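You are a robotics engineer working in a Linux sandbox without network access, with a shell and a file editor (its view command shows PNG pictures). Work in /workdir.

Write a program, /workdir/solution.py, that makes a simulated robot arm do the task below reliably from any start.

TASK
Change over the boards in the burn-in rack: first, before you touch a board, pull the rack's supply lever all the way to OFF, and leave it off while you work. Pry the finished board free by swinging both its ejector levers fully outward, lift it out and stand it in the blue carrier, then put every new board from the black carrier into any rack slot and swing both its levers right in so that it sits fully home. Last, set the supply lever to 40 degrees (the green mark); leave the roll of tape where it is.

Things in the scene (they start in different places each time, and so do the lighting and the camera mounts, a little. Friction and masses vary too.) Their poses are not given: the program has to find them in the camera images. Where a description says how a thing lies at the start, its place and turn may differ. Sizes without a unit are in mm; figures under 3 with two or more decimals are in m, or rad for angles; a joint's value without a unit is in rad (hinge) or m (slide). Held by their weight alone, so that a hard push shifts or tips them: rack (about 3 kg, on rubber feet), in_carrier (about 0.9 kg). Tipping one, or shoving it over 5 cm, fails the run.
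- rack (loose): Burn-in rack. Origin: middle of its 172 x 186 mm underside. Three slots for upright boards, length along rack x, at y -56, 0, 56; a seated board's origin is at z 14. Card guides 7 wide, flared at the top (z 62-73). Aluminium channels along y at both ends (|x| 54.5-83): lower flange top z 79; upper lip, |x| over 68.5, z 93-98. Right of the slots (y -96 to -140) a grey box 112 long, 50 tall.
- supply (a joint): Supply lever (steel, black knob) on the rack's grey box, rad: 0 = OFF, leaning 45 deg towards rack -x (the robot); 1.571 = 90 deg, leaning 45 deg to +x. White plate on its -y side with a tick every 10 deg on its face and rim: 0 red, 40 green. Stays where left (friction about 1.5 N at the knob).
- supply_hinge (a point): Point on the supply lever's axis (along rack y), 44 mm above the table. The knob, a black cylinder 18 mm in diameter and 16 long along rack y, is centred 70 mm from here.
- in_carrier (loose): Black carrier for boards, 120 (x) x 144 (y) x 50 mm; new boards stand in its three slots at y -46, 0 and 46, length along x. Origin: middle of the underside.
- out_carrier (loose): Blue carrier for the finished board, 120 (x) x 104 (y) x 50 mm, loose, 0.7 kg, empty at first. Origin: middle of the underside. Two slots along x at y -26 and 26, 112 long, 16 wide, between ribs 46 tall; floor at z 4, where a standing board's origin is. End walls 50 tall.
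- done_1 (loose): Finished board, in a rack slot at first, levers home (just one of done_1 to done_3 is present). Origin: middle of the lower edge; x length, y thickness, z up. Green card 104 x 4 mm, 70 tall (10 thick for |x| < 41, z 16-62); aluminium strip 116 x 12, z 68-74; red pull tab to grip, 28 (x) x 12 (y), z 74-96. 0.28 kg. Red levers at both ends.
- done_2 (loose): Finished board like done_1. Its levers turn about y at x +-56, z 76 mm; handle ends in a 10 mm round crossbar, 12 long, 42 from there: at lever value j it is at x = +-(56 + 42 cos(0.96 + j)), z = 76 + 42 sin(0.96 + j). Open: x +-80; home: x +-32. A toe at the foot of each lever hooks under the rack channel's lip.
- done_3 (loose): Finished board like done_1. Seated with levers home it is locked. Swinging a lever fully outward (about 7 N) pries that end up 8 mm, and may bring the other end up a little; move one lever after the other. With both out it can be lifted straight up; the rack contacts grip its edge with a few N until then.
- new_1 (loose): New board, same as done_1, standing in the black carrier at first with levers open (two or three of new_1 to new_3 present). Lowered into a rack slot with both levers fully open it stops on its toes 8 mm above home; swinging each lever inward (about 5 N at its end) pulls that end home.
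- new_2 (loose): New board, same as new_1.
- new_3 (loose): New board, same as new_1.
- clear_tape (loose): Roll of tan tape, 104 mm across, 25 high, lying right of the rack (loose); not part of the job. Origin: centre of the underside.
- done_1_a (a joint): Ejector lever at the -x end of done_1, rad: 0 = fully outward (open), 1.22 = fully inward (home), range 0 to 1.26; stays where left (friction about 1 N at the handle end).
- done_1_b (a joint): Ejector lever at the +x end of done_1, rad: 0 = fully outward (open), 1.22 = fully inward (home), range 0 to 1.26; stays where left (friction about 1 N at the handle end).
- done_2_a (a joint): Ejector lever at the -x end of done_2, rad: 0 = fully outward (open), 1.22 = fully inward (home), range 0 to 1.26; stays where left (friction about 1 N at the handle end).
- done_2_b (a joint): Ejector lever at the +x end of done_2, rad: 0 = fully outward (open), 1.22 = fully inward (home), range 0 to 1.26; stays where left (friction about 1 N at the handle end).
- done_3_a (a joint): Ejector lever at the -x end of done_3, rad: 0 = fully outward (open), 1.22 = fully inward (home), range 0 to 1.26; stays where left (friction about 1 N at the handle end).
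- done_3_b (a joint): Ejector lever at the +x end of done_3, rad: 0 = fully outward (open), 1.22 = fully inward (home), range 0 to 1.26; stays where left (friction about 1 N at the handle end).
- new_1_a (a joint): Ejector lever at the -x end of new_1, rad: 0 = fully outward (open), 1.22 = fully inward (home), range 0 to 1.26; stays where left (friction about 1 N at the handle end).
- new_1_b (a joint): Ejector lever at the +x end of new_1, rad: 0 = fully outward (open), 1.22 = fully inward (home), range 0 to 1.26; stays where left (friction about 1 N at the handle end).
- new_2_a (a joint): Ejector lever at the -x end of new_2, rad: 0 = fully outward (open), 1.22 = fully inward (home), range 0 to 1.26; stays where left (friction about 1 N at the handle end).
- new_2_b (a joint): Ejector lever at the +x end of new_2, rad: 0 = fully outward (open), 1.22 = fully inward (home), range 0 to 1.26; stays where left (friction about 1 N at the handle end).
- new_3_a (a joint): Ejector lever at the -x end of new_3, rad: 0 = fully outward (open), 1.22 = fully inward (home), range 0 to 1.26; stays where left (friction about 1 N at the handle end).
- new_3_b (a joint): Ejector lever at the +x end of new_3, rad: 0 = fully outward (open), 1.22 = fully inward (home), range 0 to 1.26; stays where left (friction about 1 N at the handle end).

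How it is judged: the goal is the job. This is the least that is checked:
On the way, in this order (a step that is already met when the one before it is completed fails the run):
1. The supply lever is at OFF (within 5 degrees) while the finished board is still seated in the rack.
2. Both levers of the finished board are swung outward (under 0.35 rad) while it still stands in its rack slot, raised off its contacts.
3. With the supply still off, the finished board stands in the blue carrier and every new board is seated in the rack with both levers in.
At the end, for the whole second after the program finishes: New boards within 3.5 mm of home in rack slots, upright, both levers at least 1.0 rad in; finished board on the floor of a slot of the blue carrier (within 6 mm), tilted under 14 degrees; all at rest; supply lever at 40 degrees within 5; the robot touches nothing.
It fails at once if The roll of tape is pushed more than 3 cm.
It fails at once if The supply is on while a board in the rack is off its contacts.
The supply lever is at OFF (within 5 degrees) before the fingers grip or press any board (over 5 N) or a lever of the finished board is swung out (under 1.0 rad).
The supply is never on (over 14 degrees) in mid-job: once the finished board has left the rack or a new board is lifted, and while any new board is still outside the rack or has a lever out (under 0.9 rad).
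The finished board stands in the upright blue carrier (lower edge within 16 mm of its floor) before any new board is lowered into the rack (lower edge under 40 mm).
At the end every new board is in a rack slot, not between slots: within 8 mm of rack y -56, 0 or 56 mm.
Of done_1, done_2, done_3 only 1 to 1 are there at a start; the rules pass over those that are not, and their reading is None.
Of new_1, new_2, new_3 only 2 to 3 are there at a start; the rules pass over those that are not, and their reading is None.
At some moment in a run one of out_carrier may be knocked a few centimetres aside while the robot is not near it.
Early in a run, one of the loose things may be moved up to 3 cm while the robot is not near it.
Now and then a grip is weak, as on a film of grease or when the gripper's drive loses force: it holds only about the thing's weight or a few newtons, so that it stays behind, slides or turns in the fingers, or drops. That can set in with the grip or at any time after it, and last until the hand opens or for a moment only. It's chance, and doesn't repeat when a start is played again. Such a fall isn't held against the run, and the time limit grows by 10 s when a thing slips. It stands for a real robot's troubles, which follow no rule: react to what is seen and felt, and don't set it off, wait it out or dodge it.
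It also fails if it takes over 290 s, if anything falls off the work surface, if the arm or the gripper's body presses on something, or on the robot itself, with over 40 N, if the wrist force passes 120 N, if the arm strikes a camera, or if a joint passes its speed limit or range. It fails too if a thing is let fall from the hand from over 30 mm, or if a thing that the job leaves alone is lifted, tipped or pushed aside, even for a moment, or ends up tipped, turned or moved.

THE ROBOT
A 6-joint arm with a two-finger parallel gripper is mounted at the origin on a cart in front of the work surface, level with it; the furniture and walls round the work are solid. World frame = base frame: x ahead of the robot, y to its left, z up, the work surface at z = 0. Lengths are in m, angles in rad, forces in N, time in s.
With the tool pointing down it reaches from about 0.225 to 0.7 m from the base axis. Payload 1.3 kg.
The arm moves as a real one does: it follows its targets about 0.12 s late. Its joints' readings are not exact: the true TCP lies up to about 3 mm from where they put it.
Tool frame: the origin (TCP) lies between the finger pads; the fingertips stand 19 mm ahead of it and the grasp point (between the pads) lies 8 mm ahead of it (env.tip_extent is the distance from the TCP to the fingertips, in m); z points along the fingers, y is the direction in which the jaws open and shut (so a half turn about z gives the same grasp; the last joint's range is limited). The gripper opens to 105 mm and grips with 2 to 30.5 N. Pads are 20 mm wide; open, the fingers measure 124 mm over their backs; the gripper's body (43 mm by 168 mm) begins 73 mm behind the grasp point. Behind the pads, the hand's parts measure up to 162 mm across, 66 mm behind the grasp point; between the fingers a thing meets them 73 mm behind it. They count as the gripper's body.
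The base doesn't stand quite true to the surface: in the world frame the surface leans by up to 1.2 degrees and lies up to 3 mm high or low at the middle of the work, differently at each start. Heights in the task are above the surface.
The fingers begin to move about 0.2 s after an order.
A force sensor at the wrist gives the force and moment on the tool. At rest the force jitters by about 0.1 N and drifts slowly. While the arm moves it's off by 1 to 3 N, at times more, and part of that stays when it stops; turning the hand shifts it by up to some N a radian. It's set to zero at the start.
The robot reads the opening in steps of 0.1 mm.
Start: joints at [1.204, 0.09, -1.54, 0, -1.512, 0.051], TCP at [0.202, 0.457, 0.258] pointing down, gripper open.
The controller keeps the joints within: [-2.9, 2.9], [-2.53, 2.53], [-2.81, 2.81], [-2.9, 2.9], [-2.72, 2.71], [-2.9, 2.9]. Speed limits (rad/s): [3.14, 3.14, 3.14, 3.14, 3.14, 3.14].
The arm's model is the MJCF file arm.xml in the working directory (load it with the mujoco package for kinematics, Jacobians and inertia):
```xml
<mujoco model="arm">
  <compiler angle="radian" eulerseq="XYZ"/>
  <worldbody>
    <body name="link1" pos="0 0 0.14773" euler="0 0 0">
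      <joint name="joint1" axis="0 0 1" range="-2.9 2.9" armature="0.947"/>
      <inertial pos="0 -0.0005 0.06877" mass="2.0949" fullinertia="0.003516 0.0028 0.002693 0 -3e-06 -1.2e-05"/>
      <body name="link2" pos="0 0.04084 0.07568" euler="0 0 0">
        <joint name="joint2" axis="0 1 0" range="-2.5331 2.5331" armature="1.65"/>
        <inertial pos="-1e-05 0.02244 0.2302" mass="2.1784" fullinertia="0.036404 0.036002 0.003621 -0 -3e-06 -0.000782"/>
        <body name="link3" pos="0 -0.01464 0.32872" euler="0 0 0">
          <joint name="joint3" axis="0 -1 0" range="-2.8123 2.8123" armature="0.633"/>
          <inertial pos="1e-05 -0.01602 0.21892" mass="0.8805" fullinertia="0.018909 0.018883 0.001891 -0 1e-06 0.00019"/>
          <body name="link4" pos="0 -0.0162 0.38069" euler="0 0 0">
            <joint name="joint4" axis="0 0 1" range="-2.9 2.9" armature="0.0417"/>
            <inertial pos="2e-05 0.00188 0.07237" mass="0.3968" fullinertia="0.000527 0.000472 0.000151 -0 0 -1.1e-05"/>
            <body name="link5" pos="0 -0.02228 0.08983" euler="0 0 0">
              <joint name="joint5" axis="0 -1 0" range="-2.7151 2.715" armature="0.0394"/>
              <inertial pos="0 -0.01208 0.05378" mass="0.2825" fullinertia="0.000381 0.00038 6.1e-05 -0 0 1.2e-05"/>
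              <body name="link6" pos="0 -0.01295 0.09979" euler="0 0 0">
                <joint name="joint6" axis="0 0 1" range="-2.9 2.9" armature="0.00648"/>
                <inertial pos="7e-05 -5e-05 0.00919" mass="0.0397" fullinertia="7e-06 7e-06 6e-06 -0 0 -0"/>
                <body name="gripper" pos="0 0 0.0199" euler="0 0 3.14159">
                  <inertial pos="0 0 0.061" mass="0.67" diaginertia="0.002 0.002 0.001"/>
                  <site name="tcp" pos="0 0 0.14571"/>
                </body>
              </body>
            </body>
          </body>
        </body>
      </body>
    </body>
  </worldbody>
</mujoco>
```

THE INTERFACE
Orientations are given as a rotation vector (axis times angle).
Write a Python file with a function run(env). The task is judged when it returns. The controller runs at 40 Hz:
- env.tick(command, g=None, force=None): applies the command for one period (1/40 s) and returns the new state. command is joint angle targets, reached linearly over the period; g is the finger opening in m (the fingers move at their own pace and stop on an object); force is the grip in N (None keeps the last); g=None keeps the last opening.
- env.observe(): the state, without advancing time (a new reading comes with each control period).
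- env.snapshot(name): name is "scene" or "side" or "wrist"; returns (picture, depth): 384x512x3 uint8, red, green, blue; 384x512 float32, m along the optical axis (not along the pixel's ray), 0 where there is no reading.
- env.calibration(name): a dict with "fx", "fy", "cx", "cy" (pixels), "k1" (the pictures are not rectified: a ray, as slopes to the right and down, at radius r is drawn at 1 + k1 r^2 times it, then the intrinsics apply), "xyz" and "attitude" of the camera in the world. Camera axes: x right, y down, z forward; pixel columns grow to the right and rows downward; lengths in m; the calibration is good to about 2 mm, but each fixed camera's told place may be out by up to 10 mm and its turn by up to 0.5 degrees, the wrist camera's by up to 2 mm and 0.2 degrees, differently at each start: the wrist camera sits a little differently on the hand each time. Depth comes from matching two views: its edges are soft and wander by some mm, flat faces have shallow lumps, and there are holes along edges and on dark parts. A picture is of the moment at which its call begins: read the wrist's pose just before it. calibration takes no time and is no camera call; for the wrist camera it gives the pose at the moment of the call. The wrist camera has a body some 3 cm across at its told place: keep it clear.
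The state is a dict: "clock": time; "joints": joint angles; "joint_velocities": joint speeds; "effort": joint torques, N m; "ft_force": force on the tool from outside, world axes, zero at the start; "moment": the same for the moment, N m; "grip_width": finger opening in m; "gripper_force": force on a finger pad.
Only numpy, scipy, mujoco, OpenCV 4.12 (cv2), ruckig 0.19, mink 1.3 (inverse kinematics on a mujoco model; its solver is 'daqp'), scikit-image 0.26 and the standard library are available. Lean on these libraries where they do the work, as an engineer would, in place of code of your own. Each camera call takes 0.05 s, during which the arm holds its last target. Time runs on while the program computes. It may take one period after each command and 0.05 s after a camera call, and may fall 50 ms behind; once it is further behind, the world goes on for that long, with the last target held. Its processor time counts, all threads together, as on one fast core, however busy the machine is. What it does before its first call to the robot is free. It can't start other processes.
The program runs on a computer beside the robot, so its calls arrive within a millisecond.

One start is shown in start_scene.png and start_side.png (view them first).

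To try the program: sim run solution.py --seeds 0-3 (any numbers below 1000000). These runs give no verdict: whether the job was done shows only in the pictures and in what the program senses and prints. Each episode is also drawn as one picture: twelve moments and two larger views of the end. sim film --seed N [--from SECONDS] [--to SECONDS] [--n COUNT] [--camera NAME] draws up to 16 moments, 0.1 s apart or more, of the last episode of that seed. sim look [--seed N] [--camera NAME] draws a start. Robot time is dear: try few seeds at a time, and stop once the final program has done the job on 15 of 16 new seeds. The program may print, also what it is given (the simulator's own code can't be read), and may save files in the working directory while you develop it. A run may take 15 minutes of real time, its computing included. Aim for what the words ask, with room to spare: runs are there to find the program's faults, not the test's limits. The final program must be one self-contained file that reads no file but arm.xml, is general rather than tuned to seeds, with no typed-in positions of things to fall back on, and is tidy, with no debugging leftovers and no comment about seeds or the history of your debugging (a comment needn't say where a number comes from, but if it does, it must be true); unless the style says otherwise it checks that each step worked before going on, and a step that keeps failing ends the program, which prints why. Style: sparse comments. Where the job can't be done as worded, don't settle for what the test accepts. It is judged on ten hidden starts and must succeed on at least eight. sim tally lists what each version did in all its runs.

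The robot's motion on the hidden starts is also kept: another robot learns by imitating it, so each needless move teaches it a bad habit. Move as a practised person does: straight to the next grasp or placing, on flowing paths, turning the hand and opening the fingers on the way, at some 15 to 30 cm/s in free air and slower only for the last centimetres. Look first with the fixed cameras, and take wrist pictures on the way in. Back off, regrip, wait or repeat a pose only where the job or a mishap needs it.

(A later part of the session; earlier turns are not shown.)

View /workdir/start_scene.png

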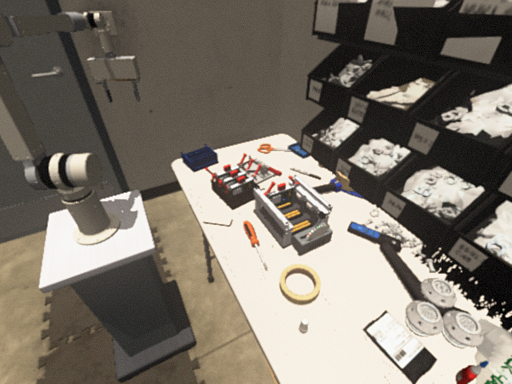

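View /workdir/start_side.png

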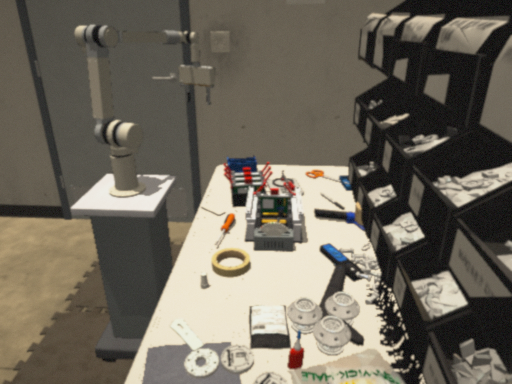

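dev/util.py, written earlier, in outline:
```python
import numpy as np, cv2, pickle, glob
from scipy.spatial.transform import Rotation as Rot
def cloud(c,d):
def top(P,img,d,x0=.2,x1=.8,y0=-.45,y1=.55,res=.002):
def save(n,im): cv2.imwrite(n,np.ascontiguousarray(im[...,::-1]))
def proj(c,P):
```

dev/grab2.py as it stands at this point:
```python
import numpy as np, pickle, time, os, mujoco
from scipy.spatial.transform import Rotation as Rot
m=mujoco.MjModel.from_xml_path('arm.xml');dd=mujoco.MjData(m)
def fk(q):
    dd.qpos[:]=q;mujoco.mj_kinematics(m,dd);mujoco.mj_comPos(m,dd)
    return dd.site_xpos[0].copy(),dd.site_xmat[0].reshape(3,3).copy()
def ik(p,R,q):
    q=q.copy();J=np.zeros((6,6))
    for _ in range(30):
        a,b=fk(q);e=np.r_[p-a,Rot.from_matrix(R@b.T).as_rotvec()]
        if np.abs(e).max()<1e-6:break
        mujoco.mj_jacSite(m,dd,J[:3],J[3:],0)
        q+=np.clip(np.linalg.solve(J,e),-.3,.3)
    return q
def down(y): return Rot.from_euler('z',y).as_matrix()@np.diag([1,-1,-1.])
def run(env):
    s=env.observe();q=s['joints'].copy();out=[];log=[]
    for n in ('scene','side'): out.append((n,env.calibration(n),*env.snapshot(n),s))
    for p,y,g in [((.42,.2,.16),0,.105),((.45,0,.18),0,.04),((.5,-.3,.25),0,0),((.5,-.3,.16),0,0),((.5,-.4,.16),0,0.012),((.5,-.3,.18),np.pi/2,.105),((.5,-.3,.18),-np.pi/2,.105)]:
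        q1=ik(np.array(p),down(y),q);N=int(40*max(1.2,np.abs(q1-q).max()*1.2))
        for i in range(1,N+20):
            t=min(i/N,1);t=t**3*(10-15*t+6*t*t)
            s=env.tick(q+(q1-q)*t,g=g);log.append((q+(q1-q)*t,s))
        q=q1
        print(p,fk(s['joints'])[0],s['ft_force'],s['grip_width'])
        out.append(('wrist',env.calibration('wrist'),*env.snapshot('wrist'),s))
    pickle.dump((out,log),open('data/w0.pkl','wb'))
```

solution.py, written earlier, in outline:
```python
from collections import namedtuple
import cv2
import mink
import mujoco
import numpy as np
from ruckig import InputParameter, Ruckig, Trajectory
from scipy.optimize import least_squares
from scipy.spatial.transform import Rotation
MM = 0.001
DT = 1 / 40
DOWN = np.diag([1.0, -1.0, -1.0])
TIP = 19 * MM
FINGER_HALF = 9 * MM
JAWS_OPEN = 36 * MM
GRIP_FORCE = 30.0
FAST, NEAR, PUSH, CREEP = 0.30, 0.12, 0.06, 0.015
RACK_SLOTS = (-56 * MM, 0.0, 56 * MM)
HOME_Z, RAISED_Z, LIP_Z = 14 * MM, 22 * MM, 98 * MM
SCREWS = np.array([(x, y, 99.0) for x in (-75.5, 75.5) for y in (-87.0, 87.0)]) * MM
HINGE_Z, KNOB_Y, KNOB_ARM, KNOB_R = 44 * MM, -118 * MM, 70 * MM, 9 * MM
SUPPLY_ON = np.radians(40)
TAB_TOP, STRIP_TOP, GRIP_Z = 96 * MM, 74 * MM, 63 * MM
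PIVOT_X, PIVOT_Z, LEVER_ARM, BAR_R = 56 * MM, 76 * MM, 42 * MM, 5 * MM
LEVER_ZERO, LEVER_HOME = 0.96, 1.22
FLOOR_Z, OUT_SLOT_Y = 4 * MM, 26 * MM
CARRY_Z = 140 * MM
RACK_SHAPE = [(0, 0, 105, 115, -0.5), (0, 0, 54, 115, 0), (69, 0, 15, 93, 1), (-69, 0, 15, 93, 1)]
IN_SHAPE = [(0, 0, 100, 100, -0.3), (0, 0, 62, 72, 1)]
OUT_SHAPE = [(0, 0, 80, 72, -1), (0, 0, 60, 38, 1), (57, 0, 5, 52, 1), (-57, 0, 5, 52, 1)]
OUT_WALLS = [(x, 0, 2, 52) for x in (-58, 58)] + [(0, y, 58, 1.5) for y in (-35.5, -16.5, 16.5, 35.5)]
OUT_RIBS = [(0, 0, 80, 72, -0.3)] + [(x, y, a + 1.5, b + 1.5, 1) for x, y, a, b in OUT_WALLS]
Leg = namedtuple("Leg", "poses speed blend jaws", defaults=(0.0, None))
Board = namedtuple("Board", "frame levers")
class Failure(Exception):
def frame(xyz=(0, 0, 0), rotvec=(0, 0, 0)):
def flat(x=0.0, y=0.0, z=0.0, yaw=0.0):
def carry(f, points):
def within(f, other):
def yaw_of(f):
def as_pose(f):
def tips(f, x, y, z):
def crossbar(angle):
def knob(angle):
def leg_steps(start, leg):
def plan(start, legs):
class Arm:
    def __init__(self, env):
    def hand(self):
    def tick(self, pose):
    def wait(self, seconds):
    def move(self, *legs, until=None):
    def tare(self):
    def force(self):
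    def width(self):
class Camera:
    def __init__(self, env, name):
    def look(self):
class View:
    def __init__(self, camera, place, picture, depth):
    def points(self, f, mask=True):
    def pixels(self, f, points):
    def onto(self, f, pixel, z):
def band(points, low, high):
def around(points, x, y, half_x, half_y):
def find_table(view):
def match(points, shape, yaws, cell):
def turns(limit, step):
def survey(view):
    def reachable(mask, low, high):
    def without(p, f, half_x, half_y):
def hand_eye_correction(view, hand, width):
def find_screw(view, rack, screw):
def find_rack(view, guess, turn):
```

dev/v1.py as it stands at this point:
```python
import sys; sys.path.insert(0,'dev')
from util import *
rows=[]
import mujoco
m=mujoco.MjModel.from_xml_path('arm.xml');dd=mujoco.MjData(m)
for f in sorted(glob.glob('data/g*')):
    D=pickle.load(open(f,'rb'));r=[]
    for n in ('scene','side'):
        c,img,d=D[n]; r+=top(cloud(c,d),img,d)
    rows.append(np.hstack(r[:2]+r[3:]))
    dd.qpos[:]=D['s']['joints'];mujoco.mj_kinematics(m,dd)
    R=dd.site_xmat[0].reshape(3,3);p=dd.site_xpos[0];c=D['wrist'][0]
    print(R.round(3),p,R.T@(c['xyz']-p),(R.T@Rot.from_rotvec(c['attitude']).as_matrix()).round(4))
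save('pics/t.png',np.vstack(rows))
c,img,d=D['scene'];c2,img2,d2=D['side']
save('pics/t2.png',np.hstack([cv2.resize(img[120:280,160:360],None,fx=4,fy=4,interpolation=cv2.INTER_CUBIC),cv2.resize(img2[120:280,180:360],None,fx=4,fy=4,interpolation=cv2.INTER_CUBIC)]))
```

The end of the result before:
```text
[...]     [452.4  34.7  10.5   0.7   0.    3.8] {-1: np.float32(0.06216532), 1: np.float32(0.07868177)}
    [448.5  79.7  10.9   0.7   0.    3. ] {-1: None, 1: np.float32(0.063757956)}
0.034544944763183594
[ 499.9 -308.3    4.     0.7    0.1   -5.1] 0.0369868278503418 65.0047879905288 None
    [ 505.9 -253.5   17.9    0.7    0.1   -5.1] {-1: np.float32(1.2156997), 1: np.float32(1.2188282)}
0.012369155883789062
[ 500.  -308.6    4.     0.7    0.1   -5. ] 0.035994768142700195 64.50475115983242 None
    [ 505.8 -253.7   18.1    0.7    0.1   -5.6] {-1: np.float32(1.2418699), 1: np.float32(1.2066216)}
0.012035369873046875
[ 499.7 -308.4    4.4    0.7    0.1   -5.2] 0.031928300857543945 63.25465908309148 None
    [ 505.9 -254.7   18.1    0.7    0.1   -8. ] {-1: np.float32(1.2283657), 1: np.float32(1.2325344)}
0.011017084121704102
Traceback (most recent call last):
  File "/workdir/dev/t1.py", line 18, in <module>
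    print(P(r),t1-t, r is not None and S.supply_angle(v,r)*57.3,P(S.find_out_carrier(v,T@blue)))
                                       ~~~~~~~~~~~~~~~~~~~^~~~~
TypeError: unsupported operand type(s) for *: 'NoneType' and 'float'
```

```bash
cd /workdir; cat > dev/rec.py <<'E'
import sys,pickle,traceback,time,numpy as np
sys.path[:0]=['/workdir']
import solution as S
np.set_printoptions(suppress=True,precision=3,linewidth=150)
class Rec:
    def __init__(s,e): s.e=e;s.log=[];s.snaps=[];s.tip_extent=e.tip_extent
    def observe(s): return s.e.observe()
    def calibration(s,n):
        s.c=s.e.calibration(n);return s.c
    def snapshot(s,n):
        st=s.e.observe();r=s.e.snapshot(n);s.snaps.append((n,s.c,r[0],r[1],st));return r
    def tick(s,q,g=None,force=None):
        st=s.e.tick(q,g=g,force=force);s.log.append((np.array(q),g,st));return st
def run(env):
    r=Rec(env)
    try: S.run(r)
    except Exception: print(traceback.format_exc())
    finally:
        n=f'data/r{time.time_ns()}.pkl';print('saved',n)
        pickle.dump((r.snaps,r.log),open(n,'wb'))
E
sim run dev/rec.py --seeds 0
```

```text
seed 0: ran (75.53 s, 0.12 s of it while the program computed)
  peaks (forces smoothed over 0.04 s; joint_speed as a share of its limit): {'wrist_N': 12.94, 'joint_speed': 0.31}
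  printed:
    tabs [array([0.001, 0.054, 0.109])]
    supply 65.0 0.056
      board 8.4 [  2.6  55.   13.1  -0.   -0.  -26.2] {-1: None, 1: np.float32(1.2351532)}
    supply -0.5 [Board(frame=array([[ 0.993,  0.115,  0.001,  0.508],
           [-0.115,  0.993, -0.013, -0.254],
           [-0.002,  0.013,  1.   ,  0.018],
           [ 0.   ,  0.   ,  0.   ,  1.   ]]), levers={-1: None, 1: np.float32(1.2351532)})]
      board 14.975 [ -0.8  54.8  21.   -0.   -0.  -10.5] {-1: np.float32(0.04748231), 1: np.float32(0.050083935)}
    grip 0.011817 29.998223930597305
    blue [-0.     0.016  0.    -0.     0.     0.08 ]
    lower False [ 0. -0. -3.] [-0.744  0.298  3.637]
      board 23.375 [ 2.3 25.7  2.7  0.  -0.   3.1] {-1: np.float32(0.03953916), 1: np.float32(0.073405445)}
      board 24.875 [  5.3  38.4   2.4  -0.   -0.  -52.4] {-1: None, 1: np.float32(0.07483071)}
      board 24.875 [  5.2  -6.    2.4  -0.   -0.  -38.5] {-1: np.float32(0.023582518), 1: np.float32(0.08437818)}
      board 24.875 [  2.2 -51.4   2.3  -0.   -0.  -34.6] {-1: np.float32(0.08304793), 1: np.float32(0.04759735)}
    grip 0.011817 29.980723410844803
    rack [ 0.238  0.049  0.151 -0.    -0.    -0.021]
    lower False [ 0. -0. -3.] [-0.31   0.677  2.567]
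      board 38.925 [ -0.7 -56.6  13.4  -0.   -0.   12.8] {-1: np.float32(1.2467172), 1: np.float32(1.2640033)}
      board 40.825 [  5.1  38.2   2.3  -0.   -0.  -52.4] {-1: None, 1: np.float32(0.07590371)}
      board 40.825 [  3.9  -6.1   2.5  -0.   -0.  -46.9] {-1: np.float32(0.05114335), 1: np.float32(0.07396501)}
    grip 0.011817 29.985681474208832
    rack [-0.921 -0.188 -0.17   0.     0.    -0.868]
    lower False [ 0.  0. -3.] [-0.216  0.453  3.77 ]
      board 54.825 [  0.  -55.6  13.3  -0.   -0.   10. ] {-1: np.float32(1.2364383), 1: np.float32(1.2702222)}
      board 54.825 [-1.5 -1.2 13.1 -0.   0.  13. ] {-1: np.float32(1.251188), 1: np.float32(1.2816718)}
      board 56.55 [  4.7  38.5   2.3  -0.   -0.  -52.4] {-1: None, 1: np.float32(0.08168107)}
    grip 0.011817 29.988259971141815
    rack [-1.313 -0.069 -0.267  0.    -0.     5.969]
    lower False [ 0. -0. -3.] [-1.189  0.558  3.93 ]
      board 70.575 [  0.1 -54.8  13.2   0.   -0.   -2.3] {-1: np.float32(1.2457373), 1: np.float32(1.2808595)}
      board 70.575 [-0.5 55.2 13.4  0.  -0.  20.4] {-1: np.float32(1.2461166), 1: np.float32(1.2729449)}
      board 70.575 [-1.6 -0.3 13.2 -0.  -0.  20.8] {-1: np.float32(1.2625976), 1: np.float32(1.2508912)}
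    supply 12.5
    saved data/r1799219951517864466.pkl
seed 0 drawn, picture: /workdir/pics/film_6_0.png
1 run
```

View /workdir/pics/film_6_0.png

```bash
cd /workdir; python -c "import matplotlib" ; cat > dev/plot.py <<'E'
import sys; sys.path[:0]=['dev','.']
from util import *
from grab2 import fk
f=sys.argv[1] if sys.argv[1]!='-' else sorted(glob.glob('data/r*'))[-1]
snaps,log=pickle.load(open(f,'rb'));t0,t1=map(float,sys.argv[2:4])
t=np.array([s['clock'] for _,_,s in log]);P=np.array([fk(s['joints'])[0] for _,_,s in log]);C=np.array([fk(q)[0] for q,_,s in log])
F=np.array([s['ft_force'] for _,_,s in log]);W=np.array([(s['grip_width']*1000,s['gripper_force']) for _,_,s in log]);M=np.array([s['moment'] for _,_,s in log])
k=(t>=t0)&(t<=t1);V=np.linalg.norm(np.gradient(P,t,axis=0),axis=1)[:,None]
E=np.zeros_like(P);E[5:]=(P[5:]-(.8*C[:-5]+.2*C[1:-4]))*1000
rows=[]
for name,Y in (('x',P[:,:1]*1000),('z',P[:,2:]*1000),('speed',V),('F',F),('M',M),('err',E),('grip',W)):
    im=np.full((190,1900,3),255,np.uint8);y=Y[k];lo,hi=y.min(),y.max()+1e-6
    X=lambda t:(t-t0)/(t1-t0)*1850+40
    for s in np.arange(np.ceil(t0),t1,1 if t1-t0<40 else 5): cv2.line(im,(int(X(s)),0),(int(X(s)),190),(220,)*3);cv2.putText(im,'%d'%s,(int(X(s)),188),0,.4,(0,0,0))
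    for s in snaps: cv2.line(im,(int(X(s[4]['clock'])),0),(int(X(s[4]['clock'])),190),(255,200,0))
    z=int(175-(0-lo)/(hi-lo)*165);cv2.line(im,(0,z),(1900,z),(180,)*3)
    for j in range(y.shape[1]): cv2.polylines(im,[np.c_[X(t[k]),175-(y[:,j]-lo)/(hi-lo)*165].astype(np.int32)],False,[(220,0,0),(0,160,0),(0,0,220)][j],1,cv2.LINE_AA)
    cv2.putText(im,f'{name} {hi:.2f}',(0,12),0,.5,(0,0,0));cv2.putText(im,f'{lo:.2f}',(0,175),0,.5,(0,0,0));rows.append(im)
save('pics/t.png',np.vstack(rows))
E
cat > dev/snaps.py <<'E'
import sys; sys.path[:0]=['dev','.']
from util import *
f=sys.argv[1] if sys.argv[1]!='-' else sorted(glob.glob('data/r*'))[-1]
snaps,log=pickle.load(open(f,'rb'));idx=list(map(int,sys.argv[2:])) or range(len(snaps))
ims=[]
for i in idx:
    im=snaps[i][2].copy();cv2.putText(im,f"{i} t={snaps[i][4]['clock']:.1f}",(5,378),0,.6,(255,255,0),2);ims.append(im)
n=4 if len(ims)>4 else 2
while len(ims)%n: ims.append(ims[0]*0)
im=np.vstack([np.hstack(ims[i:i+n]) for i in range(0,len(ims),n)])
save('pics/t2.png',im if n==4 else cv2.resize(im,None,fx=2,fy=2,interpolation=cv2.INTER_CUBIC))
E
python dev/plot.py - 3 39; python dev/snaps.py -
```

View /workdir/pics/t.png

View /workdir/pics/t2.png

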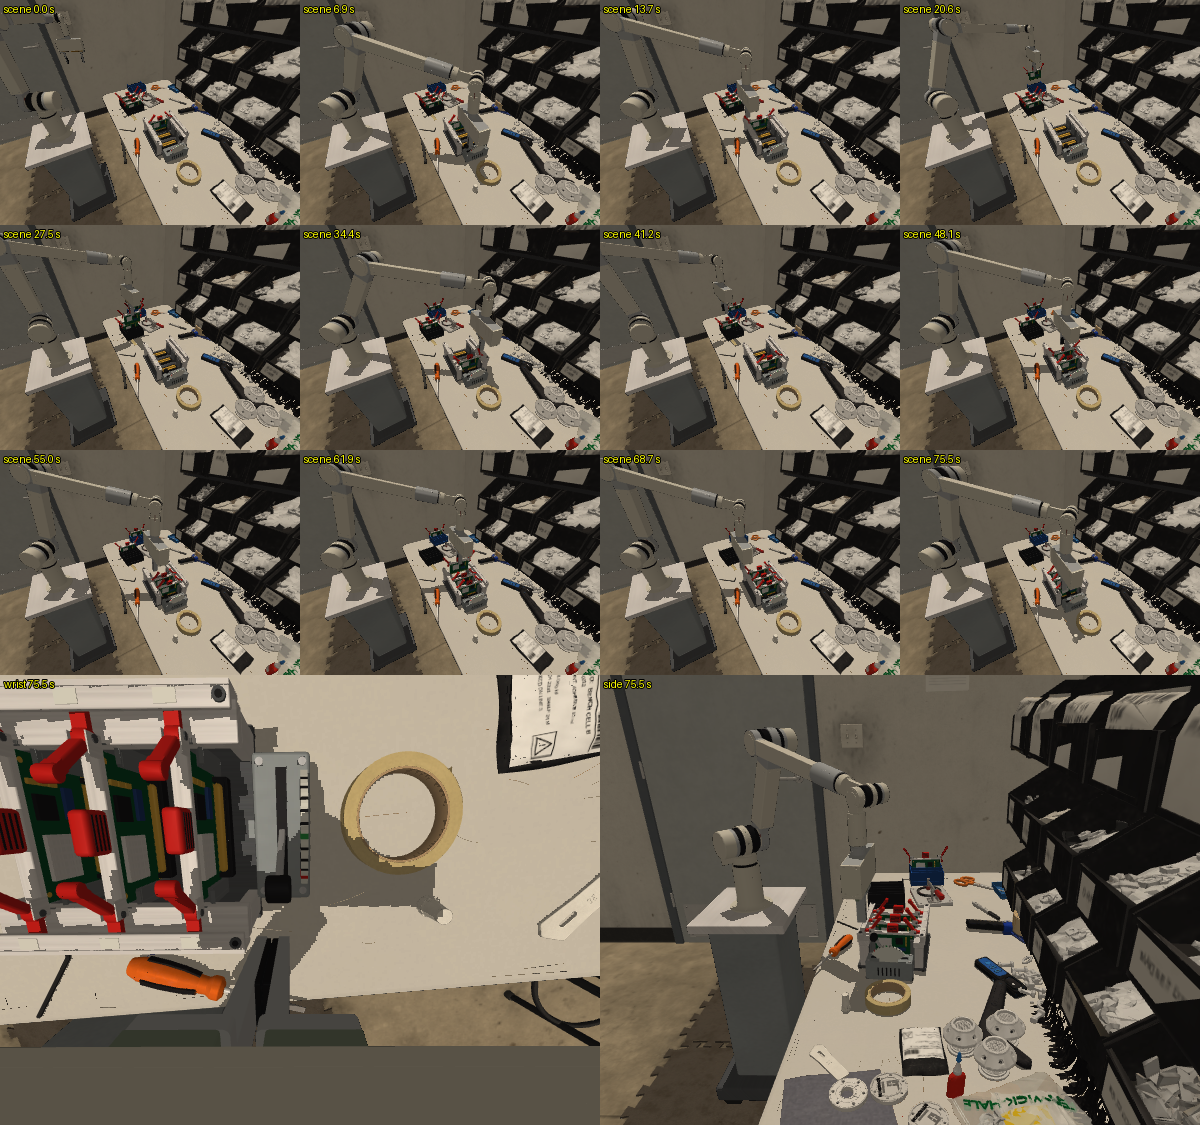

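```text
Traceback (most recent call last):
  File "<string>", line 1, in <module>
    import matplotlib
ModuleNotFoundError: No module named 'matplotlib'
```

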